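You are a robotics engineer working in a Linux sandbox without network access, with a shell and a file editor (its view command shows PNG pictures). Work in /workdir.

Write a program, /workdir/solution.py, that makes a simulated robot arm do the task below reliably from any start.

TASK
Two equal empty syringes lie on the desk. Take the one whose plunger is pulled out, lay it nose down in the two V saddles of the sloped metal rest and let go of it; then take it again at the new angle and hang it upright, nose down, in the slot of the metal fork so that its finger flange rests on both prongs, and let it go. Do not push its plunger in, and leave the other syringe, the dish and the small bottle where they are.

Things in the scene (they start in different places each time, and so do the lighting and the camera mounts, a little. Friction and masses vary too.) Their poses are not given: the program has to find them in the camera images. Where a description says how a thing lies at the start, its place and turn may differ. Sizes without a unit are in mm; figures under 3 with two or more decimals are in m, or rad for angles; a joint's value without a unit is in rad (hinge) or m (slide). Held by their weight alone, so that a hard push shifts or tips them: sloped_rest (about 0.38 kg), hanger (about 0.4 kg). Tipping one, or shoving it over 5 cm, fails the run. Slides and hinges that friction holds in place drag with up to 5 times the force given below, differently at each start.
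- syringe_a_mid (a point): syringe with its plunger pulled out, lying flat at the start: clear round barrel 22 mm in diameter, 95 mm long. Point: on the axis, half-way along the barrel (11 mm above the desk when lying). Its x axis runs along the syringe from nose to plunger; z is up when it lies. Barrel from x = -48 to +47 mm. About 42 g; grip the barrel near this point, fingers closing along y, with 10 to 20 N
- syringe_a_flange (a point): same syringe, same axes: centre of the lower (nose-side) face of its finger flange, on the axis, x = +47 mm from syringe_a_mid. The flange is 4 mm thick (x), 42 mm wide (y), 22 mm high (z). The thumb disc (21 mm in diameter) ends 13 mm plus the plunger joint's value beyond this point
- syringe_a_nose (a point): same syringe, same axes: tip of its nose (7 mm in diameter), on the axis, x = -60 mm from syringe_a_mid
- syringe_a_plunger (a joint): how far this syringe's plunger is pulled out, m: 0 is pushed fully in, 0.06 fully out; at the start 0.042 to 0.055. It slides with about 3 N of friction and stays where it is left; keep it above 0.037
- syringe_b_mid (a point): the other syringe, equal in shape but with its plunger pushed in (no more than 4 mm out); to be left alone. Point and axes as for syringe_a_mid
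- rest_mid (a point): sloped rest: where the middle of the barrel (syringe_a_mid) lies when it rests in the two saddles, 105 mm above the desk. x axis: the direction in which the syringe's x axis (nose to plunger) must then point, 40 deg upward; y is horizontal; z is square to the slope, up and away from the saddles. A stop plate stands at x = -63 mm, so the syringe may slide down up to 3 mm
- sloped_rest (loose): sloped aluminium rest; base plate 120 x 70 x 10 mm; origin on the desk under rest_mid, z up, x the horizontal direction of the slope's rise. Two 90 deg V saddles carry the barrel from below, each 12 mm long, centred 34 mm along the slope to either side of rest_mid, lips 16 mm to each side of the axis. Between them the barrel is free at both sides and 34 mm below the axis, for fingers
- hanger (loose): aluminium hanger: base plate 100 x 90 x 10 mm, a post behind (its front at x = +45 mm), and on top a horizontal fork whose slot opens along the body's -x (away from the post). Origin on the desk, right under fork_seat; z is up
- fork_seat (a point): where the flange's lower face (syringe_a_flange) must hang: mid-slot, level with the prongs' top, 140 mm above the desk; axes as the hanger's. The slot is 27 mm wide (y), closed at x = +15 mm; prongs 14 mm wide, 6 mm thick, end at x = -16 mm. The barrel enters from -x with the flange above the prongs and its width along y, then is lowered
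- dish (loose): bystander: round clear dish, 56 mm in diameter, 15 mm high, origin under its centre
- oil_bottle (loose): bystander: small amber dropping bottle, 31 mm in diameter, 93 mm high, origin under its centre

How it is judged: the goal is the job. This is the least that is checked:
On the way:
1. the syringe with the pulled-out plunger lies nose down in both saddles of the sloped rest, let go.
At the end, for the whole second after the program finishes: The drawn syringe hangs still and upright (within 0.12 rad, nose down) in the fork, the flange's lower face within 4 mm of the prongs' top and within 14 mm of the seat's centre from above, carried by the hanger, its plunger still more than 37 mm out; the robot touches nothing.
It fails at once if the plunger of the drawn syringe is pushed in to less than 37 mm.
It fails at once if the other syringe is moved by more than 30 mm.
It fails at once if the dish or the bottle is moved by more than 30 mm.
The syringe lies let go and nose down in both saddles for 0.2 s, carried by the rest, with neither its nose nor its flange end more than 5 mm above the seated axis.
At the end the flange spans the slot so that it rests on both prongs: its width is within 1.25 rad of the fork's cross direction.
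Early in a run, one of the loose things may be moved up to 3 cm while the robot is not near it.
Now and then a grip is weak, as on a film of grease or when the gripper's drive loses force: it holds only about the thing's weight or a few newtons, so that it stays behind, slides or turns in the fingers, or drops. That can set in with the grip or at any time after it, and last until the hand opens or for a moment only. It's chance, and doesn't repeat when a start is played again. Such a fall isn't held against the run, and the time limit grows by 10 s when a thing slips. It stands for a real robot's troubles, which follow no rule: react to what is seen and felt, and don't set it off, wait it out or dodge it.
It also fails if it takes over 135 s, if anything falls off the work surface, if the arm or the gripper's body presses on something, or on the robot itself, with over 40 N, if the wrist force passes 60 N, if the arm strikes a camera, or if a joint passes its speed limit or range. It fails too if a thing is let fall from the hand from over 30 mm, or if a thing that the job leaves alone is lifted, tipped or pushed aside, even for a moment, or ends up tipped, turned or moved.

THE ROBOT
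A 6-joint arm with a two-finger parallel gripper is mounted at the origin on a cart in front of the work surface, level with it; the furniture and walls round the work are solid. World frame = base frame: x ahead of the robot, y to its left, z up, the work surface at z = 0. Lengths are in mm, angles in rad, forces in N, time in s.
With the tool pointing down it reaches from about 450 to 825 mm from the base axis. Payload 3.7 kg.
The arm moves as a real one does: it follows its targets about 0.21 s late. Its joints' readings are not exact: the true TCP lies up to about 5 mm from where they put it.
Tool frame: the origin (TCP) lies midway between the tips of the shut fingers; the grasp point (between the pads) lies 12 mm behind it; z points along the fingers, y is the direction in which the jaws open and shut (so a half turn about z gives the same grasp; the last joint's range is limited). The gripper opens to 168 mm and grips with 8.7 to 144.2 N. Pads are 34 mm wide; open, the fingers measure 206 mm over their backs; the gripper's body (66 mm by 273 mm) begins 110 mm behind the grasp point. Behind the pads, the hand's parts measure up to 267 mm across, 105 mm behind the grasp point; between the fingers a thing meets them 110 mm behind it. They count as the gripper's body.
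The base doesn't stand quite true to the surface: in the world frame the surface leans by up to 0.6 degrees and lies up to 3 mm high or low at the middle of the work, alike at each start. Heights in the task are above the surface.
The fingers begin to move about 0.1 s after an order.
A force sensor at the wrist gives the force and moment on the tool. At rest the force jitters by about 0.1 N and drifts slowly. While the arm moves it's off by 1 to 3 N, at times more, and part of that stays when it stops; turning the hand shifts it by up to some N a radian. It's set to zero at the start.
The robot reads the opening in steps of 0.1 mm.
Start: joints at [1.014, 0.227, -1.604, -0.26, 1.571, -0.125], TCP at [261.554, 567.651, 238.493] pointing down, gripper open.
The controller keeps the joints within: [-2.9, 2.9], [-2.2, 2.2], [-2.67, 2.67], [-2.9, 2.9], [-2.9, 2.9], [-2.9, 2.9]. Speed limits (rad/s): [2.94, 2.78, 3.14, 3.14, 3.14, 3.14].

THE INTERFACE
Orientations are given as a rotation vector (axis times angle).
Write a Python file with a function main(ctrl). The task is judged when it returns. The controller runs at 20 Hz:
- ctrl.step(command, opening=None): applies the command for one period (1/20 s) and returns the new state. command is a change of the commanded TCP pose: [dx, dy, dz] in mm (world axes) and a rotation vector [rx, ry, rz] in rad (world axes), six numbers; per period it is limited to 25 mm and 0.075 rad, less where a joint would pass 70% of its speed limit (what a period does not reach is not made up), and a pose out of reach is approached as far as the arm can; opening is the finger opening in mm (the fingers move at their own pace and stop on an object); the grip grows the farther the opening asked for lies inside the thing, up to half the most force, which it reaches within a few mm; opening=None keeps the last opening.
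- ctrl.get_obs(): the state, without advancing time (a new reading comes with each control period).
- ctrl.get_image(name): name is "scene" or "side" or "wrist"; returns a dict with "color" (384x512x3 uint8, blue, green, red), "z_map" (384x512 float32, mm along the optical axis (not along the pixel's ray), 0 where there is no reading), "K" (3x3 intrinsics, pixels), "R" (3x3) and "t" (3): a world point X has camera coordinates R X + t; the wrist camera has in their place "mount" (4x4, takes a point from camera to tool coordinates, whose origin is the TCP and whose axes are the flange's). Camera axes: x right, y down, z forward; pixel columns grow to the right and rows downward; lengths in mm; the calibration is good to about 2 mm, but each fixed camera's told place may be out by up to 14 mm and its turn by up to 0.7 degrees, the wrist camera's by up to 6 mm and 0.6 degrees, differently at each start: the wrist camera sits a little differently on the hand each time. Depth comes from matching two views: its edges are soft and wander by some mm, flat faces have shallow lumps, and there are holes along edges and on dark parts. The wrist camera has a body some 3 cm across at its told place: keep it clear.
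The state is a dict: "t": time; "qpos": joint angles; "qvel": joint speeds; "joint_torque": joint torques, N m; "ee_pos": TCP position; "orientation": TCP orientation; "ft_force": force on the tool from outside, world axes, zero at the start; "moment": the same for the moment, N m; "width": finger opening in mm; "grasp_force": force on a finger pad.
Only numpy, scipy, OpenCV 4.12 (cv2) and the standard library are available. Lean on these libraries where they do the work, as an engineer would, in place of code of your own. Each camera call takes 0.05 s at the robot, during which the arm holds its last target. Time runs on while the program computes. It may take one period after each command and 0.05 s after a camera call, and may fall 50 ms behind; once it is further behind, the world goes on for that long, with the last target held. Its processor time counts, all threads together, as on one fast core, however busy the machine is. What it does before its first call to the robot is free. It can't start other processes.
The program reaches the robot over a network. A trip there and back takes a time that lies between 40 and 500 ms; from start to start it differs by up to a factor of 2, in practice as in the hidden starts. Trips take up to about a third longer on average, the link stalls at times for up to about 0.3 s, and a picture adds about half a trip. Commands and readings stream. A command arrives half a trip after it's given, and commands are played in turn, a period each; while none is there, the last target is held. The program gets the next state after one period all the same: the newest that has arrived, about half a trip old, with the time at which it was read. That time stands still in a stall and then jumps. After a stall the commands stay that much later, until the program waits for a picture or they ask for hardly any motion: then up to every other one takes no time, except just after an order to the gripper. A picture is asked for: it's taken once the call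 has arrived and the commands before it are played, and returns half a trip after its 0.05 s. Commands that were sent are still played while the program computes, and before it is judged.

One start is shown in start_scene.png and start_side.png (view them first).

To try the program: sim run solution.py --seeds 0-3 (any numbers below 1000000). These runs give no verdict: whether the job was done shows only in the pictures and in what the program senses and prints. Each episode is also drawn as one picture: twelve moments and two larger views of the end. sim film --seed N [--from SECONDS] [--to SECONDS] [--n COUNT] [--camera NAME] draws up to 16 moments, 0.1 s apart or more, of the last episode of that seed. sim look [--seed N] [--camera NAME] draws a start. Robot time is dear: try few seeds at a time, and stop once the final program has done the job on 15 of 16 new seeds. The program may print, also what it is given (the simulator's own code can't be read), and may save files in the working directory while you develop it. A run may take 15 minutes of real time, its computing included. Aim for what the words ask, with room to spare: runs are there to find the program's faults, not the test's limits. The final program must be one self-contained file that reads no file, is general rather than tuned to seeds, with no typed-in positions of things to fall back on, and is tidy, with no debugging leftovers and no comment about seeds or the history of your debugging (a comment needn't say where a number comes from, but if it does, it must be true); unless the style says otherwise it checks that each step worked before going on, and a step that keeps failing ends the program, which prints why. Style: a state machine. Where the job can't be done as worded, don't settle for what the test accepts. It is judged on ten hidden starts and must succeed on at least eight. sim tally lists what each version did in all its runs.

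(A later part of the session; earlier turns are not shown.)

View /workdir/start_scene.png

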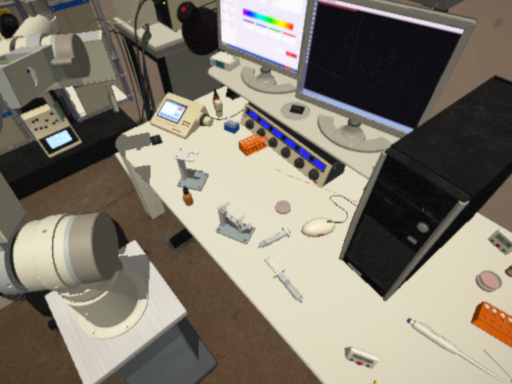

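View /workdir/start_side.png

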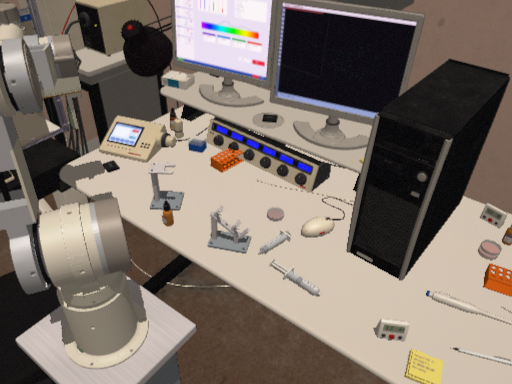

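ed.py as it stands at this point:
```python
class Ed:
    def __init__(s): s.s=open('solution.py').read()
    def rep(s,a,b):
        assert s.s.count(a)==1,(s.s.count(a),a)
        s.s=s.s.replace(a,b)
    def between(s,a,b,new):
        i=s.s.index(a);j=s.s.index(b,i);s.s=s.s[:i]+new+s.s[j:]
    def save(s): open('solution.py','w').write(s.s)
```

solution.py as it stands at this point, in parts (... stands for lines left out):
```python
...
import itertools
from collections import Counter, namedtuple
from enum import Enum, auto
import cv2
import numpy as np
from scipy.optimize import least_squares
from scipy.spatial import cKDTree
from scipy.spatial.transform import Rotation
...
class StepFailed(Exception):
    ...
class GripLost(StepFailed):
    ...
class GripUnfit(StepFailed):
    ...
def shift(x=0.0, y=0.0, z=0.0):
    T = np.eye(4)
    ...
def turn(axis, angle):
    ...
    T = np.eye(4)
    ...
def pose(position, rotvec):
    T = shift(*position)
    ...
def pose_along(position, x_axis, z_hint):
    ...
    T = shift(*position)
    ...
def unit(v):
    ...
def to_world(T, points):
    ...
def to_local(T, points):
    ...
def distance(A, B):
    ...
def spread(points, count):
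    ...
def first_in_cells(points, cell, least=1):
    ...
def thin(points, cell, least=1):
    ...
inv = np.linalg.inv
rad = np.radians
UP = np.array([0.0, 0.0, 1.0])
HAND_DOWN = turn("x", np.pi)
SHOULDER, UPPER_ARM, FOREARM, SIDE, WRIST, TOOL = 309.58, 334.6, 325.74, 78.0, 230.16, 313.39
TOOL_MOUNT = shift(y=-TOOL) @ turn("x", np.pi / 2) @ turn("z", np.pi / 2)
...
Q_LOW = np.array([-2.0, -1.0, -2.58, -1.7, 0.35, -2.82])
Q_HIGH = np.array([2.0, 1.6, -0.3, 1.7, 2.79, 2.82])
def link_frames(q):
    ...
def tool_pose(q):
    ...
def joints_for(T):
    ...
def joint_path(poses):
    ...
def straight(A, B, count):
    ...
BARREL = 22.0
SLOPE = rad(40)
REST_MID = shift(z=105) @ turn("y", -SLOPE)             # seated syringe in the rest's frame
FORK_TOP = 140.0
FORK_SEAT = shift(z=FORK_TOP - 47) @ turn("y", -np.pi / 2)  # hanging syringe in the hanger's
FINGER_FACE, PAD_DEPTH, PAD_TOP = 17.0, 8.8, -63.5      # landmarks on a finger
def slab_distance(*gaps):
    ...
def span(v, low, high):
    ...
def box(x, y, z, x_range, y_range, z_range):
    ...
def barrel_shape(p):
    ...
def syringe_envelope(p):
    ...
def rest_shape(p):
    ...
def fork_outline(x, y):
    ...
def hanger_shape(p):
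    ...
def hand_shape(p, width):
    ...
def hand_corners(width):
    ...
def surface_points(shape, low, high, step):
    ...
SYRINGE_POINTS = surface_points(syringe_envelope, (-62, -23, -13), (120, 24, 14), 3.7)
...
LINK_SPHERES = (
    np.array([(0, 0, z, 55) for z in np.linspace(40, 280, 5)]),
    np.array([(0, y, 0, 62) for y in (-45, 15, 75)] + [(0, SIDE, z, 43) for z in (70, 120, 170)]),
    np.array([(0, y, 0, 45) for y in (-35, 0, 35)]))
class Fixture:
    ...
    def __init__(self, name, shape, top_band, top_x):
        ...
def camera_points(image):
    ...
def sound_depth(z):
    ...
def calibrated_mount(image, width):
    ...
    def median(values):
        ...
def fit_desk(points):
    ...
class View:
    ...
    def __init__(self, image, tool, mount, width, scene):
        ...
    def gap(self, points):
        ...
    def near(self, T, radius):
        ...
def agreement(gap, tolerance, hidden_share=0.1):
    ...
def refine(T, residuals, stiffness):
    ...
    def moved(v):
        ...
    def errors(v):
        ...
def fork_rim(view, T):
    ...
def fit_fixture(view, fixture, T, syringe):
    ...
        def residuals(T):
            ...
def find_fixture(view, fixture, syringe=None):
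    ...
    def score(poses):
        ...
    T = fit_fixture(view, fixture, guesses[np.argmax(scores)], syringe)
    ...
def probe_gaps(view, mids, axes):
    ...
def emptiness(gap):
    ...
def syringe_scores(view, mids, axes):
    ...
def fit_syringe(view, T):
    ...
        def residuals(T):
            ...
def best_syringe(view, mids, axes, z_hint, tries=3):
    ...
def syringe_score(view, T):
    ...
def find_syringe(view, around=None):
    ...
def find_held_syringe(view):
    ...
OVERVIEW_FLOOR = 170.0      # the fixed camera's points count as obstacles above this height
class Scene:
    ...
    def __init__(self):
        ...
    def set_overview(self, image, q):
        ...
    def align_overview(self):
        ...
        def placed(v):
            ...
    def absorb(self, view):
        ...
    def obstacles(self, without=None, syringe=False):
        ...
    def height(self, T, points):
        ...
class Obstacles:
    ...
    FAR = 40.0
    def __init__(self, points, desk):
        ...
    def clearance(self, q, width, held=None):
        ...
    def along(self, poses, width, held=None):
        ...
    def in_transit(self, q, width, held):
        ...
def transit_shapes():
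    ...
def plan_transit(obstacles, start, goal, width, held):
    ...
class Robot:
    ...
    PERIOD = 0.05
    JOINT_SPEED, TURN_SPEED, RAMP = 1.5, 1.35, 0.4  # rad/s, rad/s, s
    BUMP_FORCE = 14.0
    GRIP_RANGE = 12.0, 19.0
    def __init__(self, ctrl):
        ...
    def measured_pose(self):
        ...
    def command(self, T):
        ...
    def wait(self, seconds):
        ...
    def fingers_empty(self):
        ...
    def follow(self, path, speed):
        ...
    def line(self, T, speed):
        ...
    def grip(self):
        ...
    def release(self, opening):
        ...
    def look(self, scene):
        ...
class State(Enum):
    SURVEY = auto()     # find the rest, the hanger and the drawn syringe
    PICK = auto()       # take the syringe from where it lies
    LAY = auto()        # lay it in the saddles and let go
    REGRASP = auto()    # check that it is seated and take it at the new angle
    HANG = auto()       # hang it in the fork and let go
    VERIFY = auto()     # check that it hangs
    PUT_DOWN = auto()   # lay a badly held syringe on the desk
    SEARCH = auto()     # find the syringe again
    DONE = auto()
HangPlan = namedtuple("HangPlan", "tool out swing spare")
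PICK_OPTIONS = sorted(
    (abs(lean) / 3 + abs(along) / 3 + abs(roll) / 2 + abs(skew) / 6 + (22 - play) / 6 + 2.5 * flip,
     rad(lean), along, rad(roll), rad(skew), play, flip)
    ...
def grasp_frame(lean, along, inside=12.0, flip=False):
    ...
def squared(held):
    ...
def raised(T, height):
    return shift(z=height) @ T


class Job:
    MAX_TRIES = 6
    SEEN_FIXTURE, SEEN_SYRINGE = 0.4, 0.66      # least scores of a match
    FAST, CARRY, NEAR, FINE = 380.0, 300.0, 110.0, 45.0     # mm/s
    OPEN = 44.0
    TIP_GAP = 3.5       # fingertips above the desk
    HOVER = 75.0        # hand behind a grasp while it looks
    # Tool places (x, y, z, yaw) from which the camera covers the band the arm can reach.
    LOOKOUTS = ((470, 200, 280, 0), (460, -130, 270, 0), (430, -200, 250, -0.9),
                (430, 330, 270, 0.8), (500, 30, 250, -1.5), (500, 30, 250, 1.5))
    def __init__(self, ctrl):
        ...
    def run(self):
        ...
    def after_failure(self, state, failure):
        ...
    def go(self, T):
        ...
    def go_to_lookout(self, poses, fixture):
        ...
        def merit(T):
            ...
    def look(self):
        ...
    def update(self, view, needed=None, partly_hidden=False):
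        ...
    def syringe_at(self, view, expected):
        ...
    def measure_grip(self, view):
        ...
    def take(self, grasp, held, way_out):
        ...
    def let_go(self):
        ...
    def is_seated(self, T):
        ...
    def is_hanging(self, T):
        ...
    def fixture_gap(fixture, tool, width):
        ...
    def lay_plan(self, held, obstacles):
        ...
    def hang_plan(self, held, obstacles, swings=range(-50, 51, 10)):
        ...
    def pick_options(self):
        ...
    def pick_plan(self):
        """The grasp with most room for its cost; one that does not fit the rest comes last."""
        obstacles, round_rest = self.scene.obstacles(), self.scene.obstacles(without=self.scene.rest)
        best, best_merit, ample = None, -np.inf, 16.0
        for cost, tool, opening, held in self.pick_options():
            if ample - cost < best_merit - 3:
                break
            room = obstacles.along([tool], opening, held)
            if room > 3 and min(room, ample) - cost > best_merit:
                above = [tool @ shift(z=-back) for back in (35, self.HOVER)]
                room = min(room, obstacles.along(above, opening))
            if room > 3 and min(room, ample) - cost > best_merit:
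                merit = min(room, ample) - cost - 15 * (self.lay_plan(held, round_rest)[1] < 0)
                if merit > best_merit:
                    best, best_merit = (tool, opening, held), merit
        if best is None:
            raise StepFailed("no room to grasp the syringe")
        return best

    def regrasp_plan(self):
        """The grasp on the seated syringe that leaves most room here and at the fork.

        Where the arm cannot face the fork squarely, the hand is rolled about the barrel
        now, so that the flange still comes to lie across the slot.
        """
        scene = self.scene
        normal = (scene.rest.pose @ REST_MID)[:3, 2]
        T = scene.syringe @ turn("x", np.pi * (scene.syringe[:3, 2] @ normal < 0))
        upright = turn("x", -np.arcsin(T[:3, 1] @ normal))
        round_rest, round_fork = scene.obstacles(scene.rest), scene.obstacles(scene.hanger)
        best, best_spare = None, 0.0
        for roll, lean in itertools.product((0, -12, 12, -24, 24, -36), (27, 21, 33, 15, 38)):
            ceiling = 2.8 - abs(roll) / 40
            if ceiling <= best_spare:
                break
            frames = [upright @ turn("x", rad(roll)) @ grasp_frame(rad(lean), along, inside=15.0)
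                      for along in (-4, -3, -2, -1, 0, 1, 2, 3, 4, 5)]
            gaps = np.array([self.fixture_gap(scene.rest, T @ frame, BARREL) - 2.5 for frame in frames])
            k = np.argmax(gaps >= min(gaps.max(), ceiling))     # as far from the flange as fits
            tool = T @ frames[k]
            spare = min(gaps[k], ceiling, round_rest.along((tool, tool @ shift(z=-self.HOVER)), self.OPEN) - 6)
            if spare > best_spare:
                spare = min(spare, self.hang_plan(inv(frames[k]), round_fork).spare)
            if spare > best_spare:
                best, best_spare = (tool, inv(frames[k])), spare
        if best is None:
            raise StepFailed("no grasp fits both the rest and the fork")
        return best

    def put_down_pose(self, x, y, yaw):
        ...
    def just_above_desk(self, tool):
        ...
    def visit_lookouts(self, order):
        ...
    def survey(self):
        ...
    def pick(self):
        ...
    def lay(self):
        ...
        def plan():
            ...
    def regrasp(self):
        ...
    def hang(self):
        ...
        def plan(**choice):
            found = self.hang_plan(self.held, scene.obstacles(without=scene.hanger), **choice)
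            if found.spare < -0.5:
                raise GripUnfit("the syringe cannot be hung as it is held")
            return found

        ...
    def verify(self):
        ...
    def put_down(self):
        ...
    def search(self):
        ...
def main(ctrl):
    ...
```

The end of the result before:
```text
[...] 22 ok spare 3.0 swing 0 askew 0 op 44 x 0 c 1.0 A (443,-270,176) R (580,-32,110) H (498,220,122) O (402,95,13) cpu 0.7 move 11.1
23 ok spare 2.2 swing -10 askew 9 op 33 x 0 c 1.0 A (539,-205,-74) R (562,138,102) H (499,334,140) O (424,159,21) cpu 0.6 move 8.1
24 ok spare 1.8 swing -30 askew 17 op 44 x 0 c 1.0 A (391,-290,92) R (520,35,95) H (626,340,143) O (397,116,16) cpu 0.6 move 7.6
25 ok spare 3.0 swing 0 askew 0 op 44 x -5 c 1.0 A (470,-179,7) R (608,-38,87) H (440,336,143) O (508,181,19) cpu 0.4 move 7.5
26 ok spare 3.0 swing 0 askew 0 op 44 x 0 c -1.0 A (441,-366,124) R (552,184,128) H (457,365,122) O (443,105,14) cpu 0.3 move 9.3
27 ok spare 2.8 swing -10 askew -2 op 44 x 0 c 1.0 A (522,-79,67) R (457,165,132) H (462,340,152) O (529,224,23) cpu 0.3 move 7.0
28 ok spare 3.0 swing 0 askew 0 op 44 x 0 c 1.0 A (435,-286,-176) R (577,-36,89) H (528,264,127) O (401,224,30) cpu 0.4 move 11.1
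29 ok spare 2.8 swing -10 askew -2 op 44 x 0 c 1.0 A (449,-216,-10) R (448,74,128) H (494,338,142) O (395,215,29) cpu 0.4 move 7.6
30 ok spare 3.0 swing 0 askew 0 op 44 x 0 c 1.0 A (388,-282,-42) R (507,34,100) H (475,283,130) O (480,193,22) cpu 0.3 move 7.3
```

```bash
cd /workdir; python3 - <<'E'
from ed import *
e=Ed()
e.rep('''            room = obstacles.along([tool], opening, held)
''','''            turned = (tool @ held)[:3, 0] @ self.scene.syringe[:3, 0] < np.cos(0.1)
            room = obstacles.along([tool], opening, held if turned else None)
''')
e.rep('''        best, best_spare = None, 0.0
        for roll, lean in itertools.product((0, -12, 12, -24, 24, -36), (27, 21, 33, 15, 38)):''','''        best, best_spare = None, self.LEAST_SPARE / 2
        for roll, lean in itertools.product((0, -12, 12, -24, 24, -36), (27, 21, 33, 15, 38)):''')
e.rep('if found.spare < -0.5:','if found.spare < self.LEAST_SPARE:')
e.rep('''    # Tool places''','''    LEAST_SPARE = -1.3  # how far a plan at the fork may eat into its margins
    # Tool places''')
e.save()
E
export OPENBLAS_NUM_THREADS=1; for k in 21 39 68 85; do python3 mc.py $k $((k+1)); done; cat solution.py hooks.py > dev.py; sim run dev.py --seeds 5 | grep -v drawn;  sim run dev.py --seeds 8-13| grep -v drawn
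```

```text
21 FAIL no room to grasp the syringe ["g,op,h=tm('pick',J.pick_plan);J.info=(op"] A (615,-157,13) R (579,-37,104) H (467,383,131) O (411,38,5) cpu 0.4 move 0.0
39 FAIL no grasp fits both the rest and the fork ["g,h=tm('regrasp',J.regrasp_plan)"] A (493,-319,-128) R (636,152,111) H (659,306,112) O (456,82,10) cpu 0.9 move 7.2
68 FAIL no grasp fits both the rest and the fork ["g,h=tm('regrasp',J.regrasp_plan)"] A (427,-213,50) R (554,181,114) H (435,266,133) O (420,62,8) cpu 0.5 move 3.8
85 ok spare -0.5 swing 0 askew 0 op 44 x 0 c 1.0 A (481,-139,47) R (523,161,130) H (439,279,131) O (368,207,30) cpu 0.8 move 6.5
seed 5: ran (45.08 s, 2.15 s of it while the program computed)
  peaks (forces smoothed over 0.04 s; joint_speed as a share of its limit): {'wrist_N': 3.25, 'joint_speed': 0.45}
  printed:
       0.0 s  SURVEY
       6.8 s  PICK
            held [-4.  -0.4 -7.3] yaw 0.5 pitch -0.4 roll -0.2 score 0.86 F 16.7 w 21.75 op 21.30
      14.9 s  LAY
            held [-4.  -0.2 -7.4] yaw 0.8 pitch -0.3 roll -0.7 score 0.85 F 16.7 w 21.75 op 21.30
             rest [497.8 -14.9   4.2] yaw 113.9 pitch -0.2 roll 0.2 0.79
            held [-4.1 -0.2 -7.4] yaw 0.6 pitch -0.3 roll -0.4 score 0.83 F 16.7 w 21.75 op 21.30
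      25.0 s  REGRASP
             rest [498.1 -15.5   4.1] yaw 113.8 pitch -0.2 roll 0.1 0.52
            in rest [-3.5 -0.4  0.1] yaw 0.2 pitch -0.2 roll 1.4
            held [ -2.6   0.  -13.5] yaw 0.1 pitch -21.0 roll -22.3 score 0.78 F 16.5 w 21.75 op 21.30
      32.8 s  HANG
            held [ -2.8  -0.2 -13.4] yaw 0.5 pitch -21.1 roll -23.2 score 0.82 F 16.7 w 21.75 op 21.30
             hanger [600.2 286.9   3.1] yaw 138.4 pitch 0.6 roll 0.5 0.87
            held [ -2.7  -0.1 -13.4] yaw 0.6 pitch -21.1 roll -22.8 score 0.79 F 16.7 w 21.75 op 21.30
             hanger [600.6 286.8   3.6] yaw 138.4 pitch 0.6 roll 0.4 0.79
      42.4 s  VERIFY
            in fork [47.5  0.3  0.4] yaw 0.2 pitch -0.2 roll -7.6
      43.6 s  done: the syringe hangs in the fork
    data/r_9cf9.pkl
    max force {'survey': 4.0, 'pick': 4.5, 'lay': 4.0, 'regrasp': 3.6, 'hang': 3.6, 'verify': 2.2} max grip 17.0
1 run
seed 8: ran (42.86 s, 1.07 s of it while the program computed)
  peaks (forces smoothed over 0.04 s; joint_speed as a share of its limit): {'wrist_N': 5.76, 'joint_speed': 0.47}
  printed:
       0.0 s  SURVEY
       6.7 s  PICK
            held [ 0.5  0.3 -7. ] yaw 0.0 pitch -0.3 roll 0.4 score 0.86 F 16.9 w 21.75 op 21.30
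      15.5 s  LAY
            held [ 0.2  0.2 -7. ] yaw -0.1 pitch -0.1 roll 0.0 score 0.86 F 16.9 w 21.75 op 21.30
             rest [437.8 139.7   3.4] yaw 110.6 pitch -0.3 roll -0.0 0.79
            held [ 0.4  0.  -7. ] yaw 0.0 pitch -0.2 roll -0.1 score 0.85 F 16.9 w 21.75 op 21.30
      23.6 s  REGRASP
             rest [437.4 139.5   2.9] yaw 110.7 pitch -0.3 roll -0.3 0.53
            in rest [-2.9 -0.3 -0.7] yaw -0.2 pitch 0.2 roll -0.1
            held [ -3.4   0.2 -13.4] yaw -0.0 pitch -26.9 roll 2.9 score 0.87 F 15.9 w 21.61 op 21.30
      30.8 s  HANG
            held [ -3.5   0.2 -13.3] yaw -0.3 pitch -27.0 roll 1.6 score 0.85 F 15.9 w 21.61 op 21.30
             hanger [532.9 350.8   1.5] yaw 135.7 pitch -0.0 roll 0.5 0.91
            held [ -3.6   0.1 -13.3] yaw -0.1 pitch -27.0 roll 0.5 score 0.88 F 16.0 w 21.61 op 21.30
             hanger [533.5 351.2   2.7] yaw 135.4 pitch -0.2 roll 0.5 0.66
      40.2 s  VERIFY
            in fork [47.8 -0.3  0.2] yaw 0.0 pitch 0.2 roll -11.7
      41.4 s  done: the syringe hangs in the fork
    data/r_44c5.pkl
    max force {'survey': 5.4, 'pick': 5.5, 'lay': 4.0, 'regrasp': 2.9, 'hang': 4.3, 'verify': 2.2} max grip 17.0
seed 9: ran (45.9 s, 1.27 s of it while the program computed)
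  peaks (forces smoothed over 0.04 s; joint_speed as a share of its limit): {'wrist_N': 3.76, 'joint_speed': 0.43}
  printed:
       0.0 s  SURVEY
       7.5 s  PICK
            held [ 0.4 -0.1 -7.5] yaw 0.5 pitch -0.4 roll -0.2 score 0.86 F 16.7 w 21.75 op 21.30
      15.7 s  LAY
            held [ 0.3 -0.1 -7.5] yaw 0.3 pitch -0.4 roll -1.6 score 0.86 F 16.7 w 21.75 op 21.30
             rest [468.   -7.6   3.7] yaw 116.5 pitch 0.2 roll 0.1 0.79
            held [ 0.3 -0.1 -7.5] yaw 0.6 pitch -0.5 roll -0.9 score 0.85 F 16.7 w 21.75 op 21.30
      25.2 s  REGRASP
             rest [468.2  -8.2   3.3] yaw 115.9 pitch 0.2 roll -0.1 0.65
            in rest [-2.3 -0.2 -0.7] yaw 0.6 pitch 0.0 roll -0.5
            held [ -3.2  -0.2 -13.7] yaw 0.3 pitch -26.9 roll 1.0 score 0.88 F 15.8 w 21.61 op 21.30
      32.8 s  HANG
            held [ -3.4  -0.2 -13.8] yaw 0.3 pitch -26.7 roll 0.5 score 0.86 F 15.7 w 21.61 op 21.30
             hanger [459.6 408.9   3.5] yaw 126.5 pitch 0.5 roll 0.2 0.92
            held [ -3.4  -0.2 -13.8] yaw 0.3 pitch -26.9 roll -0.0 score 0.89 F 15.8 w 21.61 op 21.30
             hanger [460.4 407.9   3.8] yaw 126.0 pitch 0.2 roll 0.1 0.71
      43.1 s  VERIFY
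            in fork [47.3 -0.1 -0.3] yaw 0.0 pitch 0.1 roll -1.6
      44.4 s  done: the syringe hangs in the fork
    data/r_26fc.pkl
    max force {'survey': 4.4, 'pick': 5.1, 'lay': 3.5, 'regrasp': 2.6, 'hang': 3.4, 'verify': 1.4} max grip 17.0
seed 10: ran (46.05 s, 1.31 s of it while the program computed)
  peaks (forces smoothed over 0.04 s; joint_speed as a share of its limit): {'wrist_N': 3.69, 'joint_speed': 0.45}
  printed:
       0.0 s  SURVEY
       6.6 s  PICK
            held [-4.6 -0.4 -7.2] yaw 0.4 pitch -0.4 roll -0.7 score 0.86 F 16.9 w 21.75 op 21.30
      15.8 s  LAY
            held [-4.5 -0.6 -7.1] yaw 0.5 pitch -0.2 roll -1.4 score 0.88 F 16.9 w 21.75 op 21.30
             rest [628.1 114.6   4.3] yaw 111.2 pitch -0.2 roll 0.2 0.76
            held [-4.6 -0.7 -7.1] yaw 0.5 pitch -0.6 roll 0.5 score 0.88 F 16.9 w 21.75 op 21.30
      26.9 s  REGRASP
             rest [628.  114.4   4. ] yaw 111.0 pitch -0.2 roll 0.1 0.62
            in rest [-2.6 -0.5 -0.8] yaw 0.4 pitch 0.4 roll -2.1
            held [ -2.8  -0.5 -13.6] yaw -0.1 pitch -26.6 roll -1.3 score 0.91 F 15.9 w 21.61 op 21.30
      34.1 s  HANG
            held [ -3.   -0.5 -13.6] yaw 0.2 pitch -26.8 roll -1.0 score 0.93 F 15.9 w 21.61 op 21.30
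             hanger [482.8 268.4   3.5] yaw 121.4 pitch 0.1 roll 0.2 0.91
            held [ -3.   -0.3 -13.7] yaw 0.0 pitch -26.8 roll -1.0 score 0.93 F 15.9 w 21.61 op 21.30
             hanger [483.1 268.1   3.6] yaw 121.7 pitch -0.1 roll 0.2 0.73
      43.5 s  VERIFY
            in fork [47.1  0.4  0. ] yaw 0.3 pitch 0.0 roll 1.3
      44.5 s  done: the syringe hangs in the fork
    data/r_ac36.pkl
    max force {'survey': 4.6, 'pick': 3.2, 'lay': 2.9, 'regrasp': 4.4, 'hang': 4.3, 'verify': 1.6} max grip 17.4
seed 11: ran (49.12 s, 2.73 s of it while the program computed)
  peaks (forces smoothed over 0.04 s; joint_speed as a share of its limit): {'wrist_N': 4.14, 'joint_speed': 0.46}
  printed:
       0.0 s  SURVEY
       6.6 s  PICK
            held [ 0.7  0.4 -6.9] yaw -0.1 pitch -0.4 roll -2.0 score 0.88 F 17.1 w 21.75 op 21.30
      16.3 s  LAY
            held [ 0.2  0.4 -7. ] yaw -0.5 pitch -0.4 roll -0.5 score 0.91 F 17.1 w 21.75 op 21.30
             rest [654.5  35.6   3.7] yaw 89.5 pitch -0.2 roll -0.4 0.83
            held [ 0.3  0.6 -7. ] yaw -0.2 pitch -0.4 roll -0.9 score 0.86 F 17.1 w 21.75 op 21.30
      27.5 s  REGRASP
             rest [654.4  35.6   3.8] yaw 89.7 pitch -0.2 roll -0.5 0.52
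            in rest [-2.9 -0.6 -0.1] yaw 0.0 pitch 0.1 roll 1.3
            held [ -2.3   0.4 -14.4] yaw -0.7 pitch -26.5 roll -6.9 score 0.92 F 16.5 w 21.75 op 21.30
      36.8 s  HANG
            held [ -2.4   0.4 -14.4] yaw -0.8 pitch -26.6 roll -6.4 score 0.91 F 16.6 w 21.75 op 21.30
             hanger [593.4 241.9   3.4] yaw 142.1 pitch 0.1 roll 0.1 0.88
            held [ -2.4   0.3 -14.3] yaw -0.7 pitch -26.6 roll -6.6 score 0.90 F 16.6 w 21.75 op 21.30
             hanger [593.6 241.7   3.7] yaw 142.1 pitch -0.1 roll 0.1 0.86
      46.5 s  VERIFY
            in fork [47.  -0.4  0.5] yaw 0.1 pitch -0.1 roll -22.4
      47.6 s  done: the syringe hangs in the fork
    data/r_bc98.pkl
    max force {'survey': 4.4, 'pick': 4.2, 'lay': 3.7, 'regrasp': 2.6, 'hang': 5.8, 'verify': 1.8} max grip 17.5
seed 12: ran (45.26 s, 1.18 s of it while the program computed)
  peaks (forces smoothed over 0.04 s; joint_speed as a share of its limit): {'wrist_N': 4.92, 'joint_speed': 0.45}
  printed:
       0.0 s  SURVEY
       6.3 s  PICK
            held [ 0.5 -0.7 -7.9] yaw 0.2 pitch -0.3 roll -0.8 score 0.88 F 16.6 w 21.75 op 21.30
      15.2 s  LAY
            held [ 0.5 -0.6 -7.8] yaw 0.2 pitch -0.2 roll -0.7 score 0.85 F 16.6 w 21.75 op 21.30
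             rest [592. 131.   4.] yaw 98.1 pitch -0.1 roll 0.3 0.84
            held [ 0.5 -0.6 -7.8] yaw 0.3 pitch -0.3 roll -0.8 score 0.84 F 16.6 w 21.75 op 21.30
      26.5 s  REGRASP
             rest [591.6 130.7   3.7] yaw 97.7 pitch -0.1 roll 0.2 0.48
            in rest [-2.3  0.  -1.1] yaw 0.5 pitch 0.2 roll -2.4
            held [ -2.7  -0.6 -13.7] yaw 0.5 pitch -26.7 roll 1.5 score 0.90 F 16.0 w 21.61 op 21.30
      33.5 s  HANG
            held [ -2.8  -0.4 -13.8] yaw 0.2 pitch -26.7 roll 1.5 score 0.88 F 16.0 w 21.61 op 21.30
             hanger [556.8 352.2   2.2] yaw 125.8 pitch -0.0 roll 0.5 0.89
            held [ -2.7  -0.4 -13.7] yaw 0.2 pitch -26.7 roll 1.5 score 0.87 F 16.0 w 21.61 op 21.30
             hanger [557.  352.3   2.7] yaw 125.9 pitch -0.2 roll 0.6 0.66
      42.8 s  VERIFY
            in fork [47.8  0.3 -0.1] yaw 0.1 pitch -0.3 roll -1.6
      43.8 s  done: the syringe hangs in the fork
    data/r_7e5f.pkl
    max force {'survey': 3.6, 'pick': 3.5, 'lay': 3.5, 'regrasp': 6.0, 'hang': 4.7, 'verify': 1.2} max grip 17.1
seed 13: stopped at 33.18 s: the arm or the gripper's body pressed on something with over 40 N (arm wrist2 on workstation_c3) (33.18 s, 2.91 s of it while the program computed)
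  peaks (forces smoothed over 0.04 s; joint_speed as a share of its limit): {'wrist_N': 3.93, 'joint_speed': 0.46}
  printed:
       0.0 s  SURVEY
       6.6 s  PICK
            held [-0.4  0.4 -4.3] yaw 0.1 pitch -0.3 roll -5.7 score 0.86 F 16.6 w 21.75 op 21.30
      16.5 s  LAY
      16.5 s  LAY: the syringe cannot be laid in the rest as it is held
      16.5 s  PUT_DOWN
            held [-0.4  0.4 -4.3] yaw -0.1 pitch -0.2 roll -5.8 score 0.88 F 16.7 w 21.75 op 21.30
      22.4 s  SEARCH
            in rest [-189.5  167.9   36.3] yaw -106.0 pitch 13.5 roll -38.9
      23.6 s  PICK
            held [-0.6  0.1 -5.1] yaw 0.2 pitch -7.2 roll 0.2 score 0.88 F 16.6 w 21.75 op 21.30
      30.6 s  LAY
    data/r_71cc.pkl
    max force {'survey': 3.8, 'pick': 3.8, 'put_down': 2.2, 'search': 1.5, 'lay': 3.5} max grip 16.8
6 run
```

View /workdir/pics/film_25_13.png

```bash
cd /workdir; ls -t pics | head -8; cat > replay.py <<'E'
from solution import *
import pickle,sys,g
np.set_printoptions(precision=2,suppress=True)
class C:
    def get_obs(s): return s.o
    def step(s,c,op=None): s.n+=1; return s.o
def rebuild(r,upto=None):
    L=pickle.load(open(f'data/r_{r}.pkl','rb'));I=L['img'];c=C();c.o=I[1][2];c.n=0;J=Job(c);sc=J.scene
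    sc.set_overview(I[0][1],c.o['qpos']);M=J.robot.mount=calibrated_mount(I[1][1],168);J.robot.opening=44
    for k,(n,im,o,i) in list(enumerate(I))[2:upto]:
        v=View(im,pose(o['ee_pos'],o['orientation']),M,o['width'],sc);sc.desk=v.desk;J.robot.target=v.tool
        if i['held'] is not None: continue
        T,s=find_syringe(v)
        if s>.66: sc.syringe=T
        J.update(v)
        if k==3: sc.align_overview()
    return J,L
E
cat > t8.py <<'E'
from replay import *
J,L=rebuild('71cc');sc=J.scene;print(sc.rest.pose,sc.hanger.pose[:3,3])
ob=sc.obstacles()
for o,op,st in L['obs'][-50::3]:print(round(o['t'],2),o['qpos'],o['ee_pos'],round(ob.clearance(o['qpos'],22),1),o['joint_torque'].round(0))
q=L['obs'][-1][0]['qpos'];fr=link_frames(q);cen=np.vstack([to_world(F,s[:,:3]) for F,s in zip(fr,LINK_SPHERES)]);print(cen)
A=sc.overview;B=sc.clutter;P=np.vstack([B,A]);Cc=np.vstack([np.tile([255,150,0],(len(B),1)),np.tile([0,0,255],(len(A),1))]);m=(P[:,1]<-100)&(P[:,1]>-600)&(P[:,0]>450)&(P[:,0]<1000)
ims=[g.plot(P[m],Cc[m],0,1,(450,1000),(-550,0),1.2,50),g.plot(P[m],Cc[m],0,2,(450,1000),(0,550),1.2,50)]
for c,r in zip(cen,np.concatenate([s[:,3] for s in LINK_SPHERES])):
    cv2.circle(ims[0],(int((c[0]-450)*1.2),int(-c[1]*1.2)),int(r*1.2),(0,150,0));cv2.circle(ims[1],(int((c[0]-450)*1.2),int((550-c[2])*1.2)),int(r*1.2),(0,150,0))
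cv2.imwrite('m.png',g.pad(ims))
E
OPENBLAS_NUM_THREADS=1 python3 t8.py
```

View /workdir/m.png

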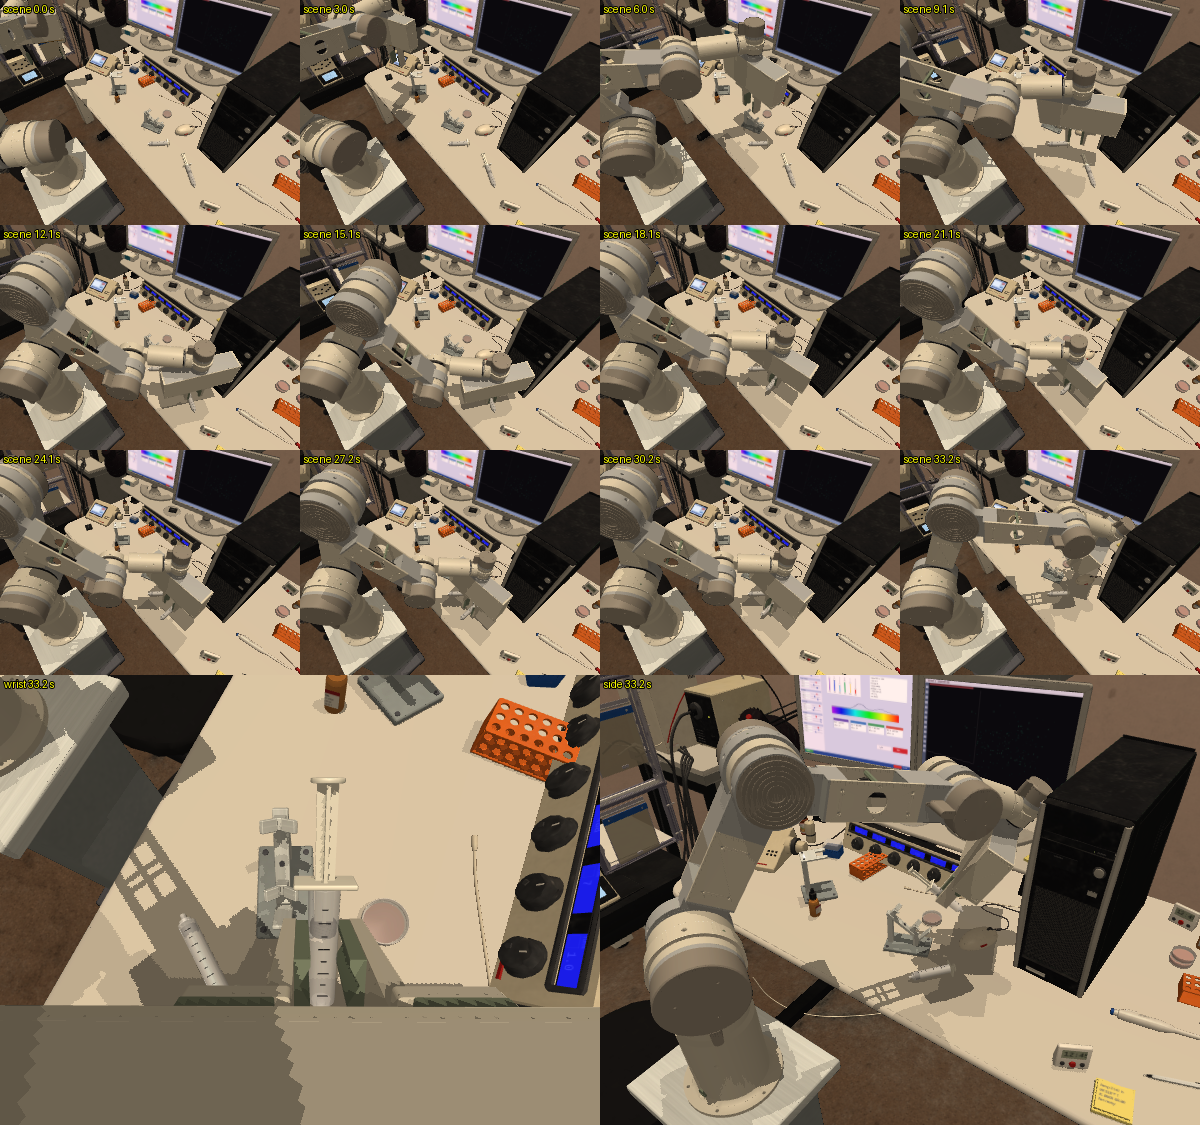

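```text
film_25_13.png
film_25_12.png
film_25_11.png
film_25_10.png
film_25_9.png
film_25_8.png
film_19_5.png
film_18_7.png
[[ -0.35  -0.94  -0.01 533.43]
 [  0.94  -0.35   0.01 -81.07]
 [ -0.01  -0.01   1.     1.81]
 [  0.     0.     0.     1.  ]] [593.16 270.87   0.94]
29.88 [-0.7   0.34 -2.1  -0.79  1.49 -0.7 ] [ 437.86 -299.61   48.99] 40.0 [ -3. -27.  27.  -7.  -1.  -0.]
30.06 [-0.7   0.33 -2.1  -0.77  1.49 -0.7 ] [ 437.14 -299.     52.46] 40.0 [ -3. -41.  28.  -7.  -1.  -0.]
30.82 [-0.7   0.32 -2.09 -0.77  1.49 -0.7 ] [ 436.94 -298.84   53.34] 40.0 [ -2. -47.  29.  -7.  -1.  -0.]
30.96 [-0.7   0.32 -2.09 -0.77  1.49 -0.7 ] [ 436.96 -298.85   53.37] 40.0 [ -2. -47.  29.  -7.  -1.  -0.]
31.12 [-0.7   0.32 -2.09 -0.77  1.49 -0.7 ] [ 436.96 -298.85   53.38] 40.0 [ -2. -47.  29.  -7.  -1.  -0.]
31.3 [-0.7   0.32 -2.09 -0.77  1.49 -0.7 ] [ 436.93 -298.82   53.41] 40.0 [ -1. -50.  28.  -7.  -1.  -0.]
31.44 [-0.7   0.32 -2.09 -0.76  1.49 -0.72] [ 436.35 -298.12   54.66] 40.0 [  7. -66.  21.  -7.   0.  -1.]
31.59 [-0.7   0.29 -2.1  -0.73  1.5  -0.82] [ 435.88 -291.42   60.33] 40.0 [  7. -60.  24.  -7.   0.  -1.]
31.75 [-0.68  0.26 -2.1  -0.68  1.51 -0.99] [ 436.87 -277.79   70.02] 40.0 [  5. -40.  33.  -7.   0.  -0.]
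31.89 [-0.67  0.23 -2.09 -0.63  1.53 -1.15] [ 440.39 -263.3    79.  ] 40.0 [  5. -35.  33.  -7.   0.  -0.]
32.04 [-0.65  0.2  -2.06 -0.56  1.56 -1.33] [ 446.76 -246.51   87.91] 6.5 [  4. -34.  34.  -7.   0.  -0.]
32.17 [-0.63  0.2  -2.02 -0.49  1.59 -1.49] [ 454.73 -230.52   95.63] 7.0 [  4. -32.  36.  -7.   1.  -0.]
32.33 [-0.61  0.2  -1.97 -0.4   1.63 -1.68] [ 467.45 -210.58  105.72] 2.0 [  4. -19.  37.  -6.   1.  -0.]
32.49 [-0.59  0.22 -1.88 -0.31  1.67 -1.86] [ 483.76 -189.66  116.42] 35.2 [  4. -18.  39.  -6.   1.  -0.]
32.59 [-0.57  0.24 -1.82 -0.24  1.71 -1.98] [ 496.13 -176.15  123.5 ] 40.0 [  3. -16.  41.  -6.   1.  -0.]
32.77 [-0.54  0.31 -1.66 -0.09  1.77 -2.2 ] [ 524.87 -152.5   138.07] 39.6 [-0. -4. 47. -5.  1. -0.]
32.92 [-0.53  0.42 -1.47  0.05  1.84 -2.37] [ 555.69 -139.25  149.53] 16.7 [ -6. -29.  35.  -6.   1.  -0.]
[[ 165.07  -96.09  596.39]
 [ 214.92 -125.12  579.9 ]
 [ 264.78 -154.14  563.41]
 [ 314.64 -183.17  546.93]
 [ 364.49 -212.19  530.44]
 [ 379.86 -273.21  517.87]
 [ 410.05 -221.36  517.87]
 [ 440.23 -169.5   517.87]
 [ 497.53 -199.39  490.79]
 [ 537.38 -222.58  471.45]
 [ 577.23 -245.78  452.12]
 [ 619.05 -258.45  397.94]
 [ 625.17 -273.69  428.85]
 [ 631.29 -288.94  459.75]]
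```

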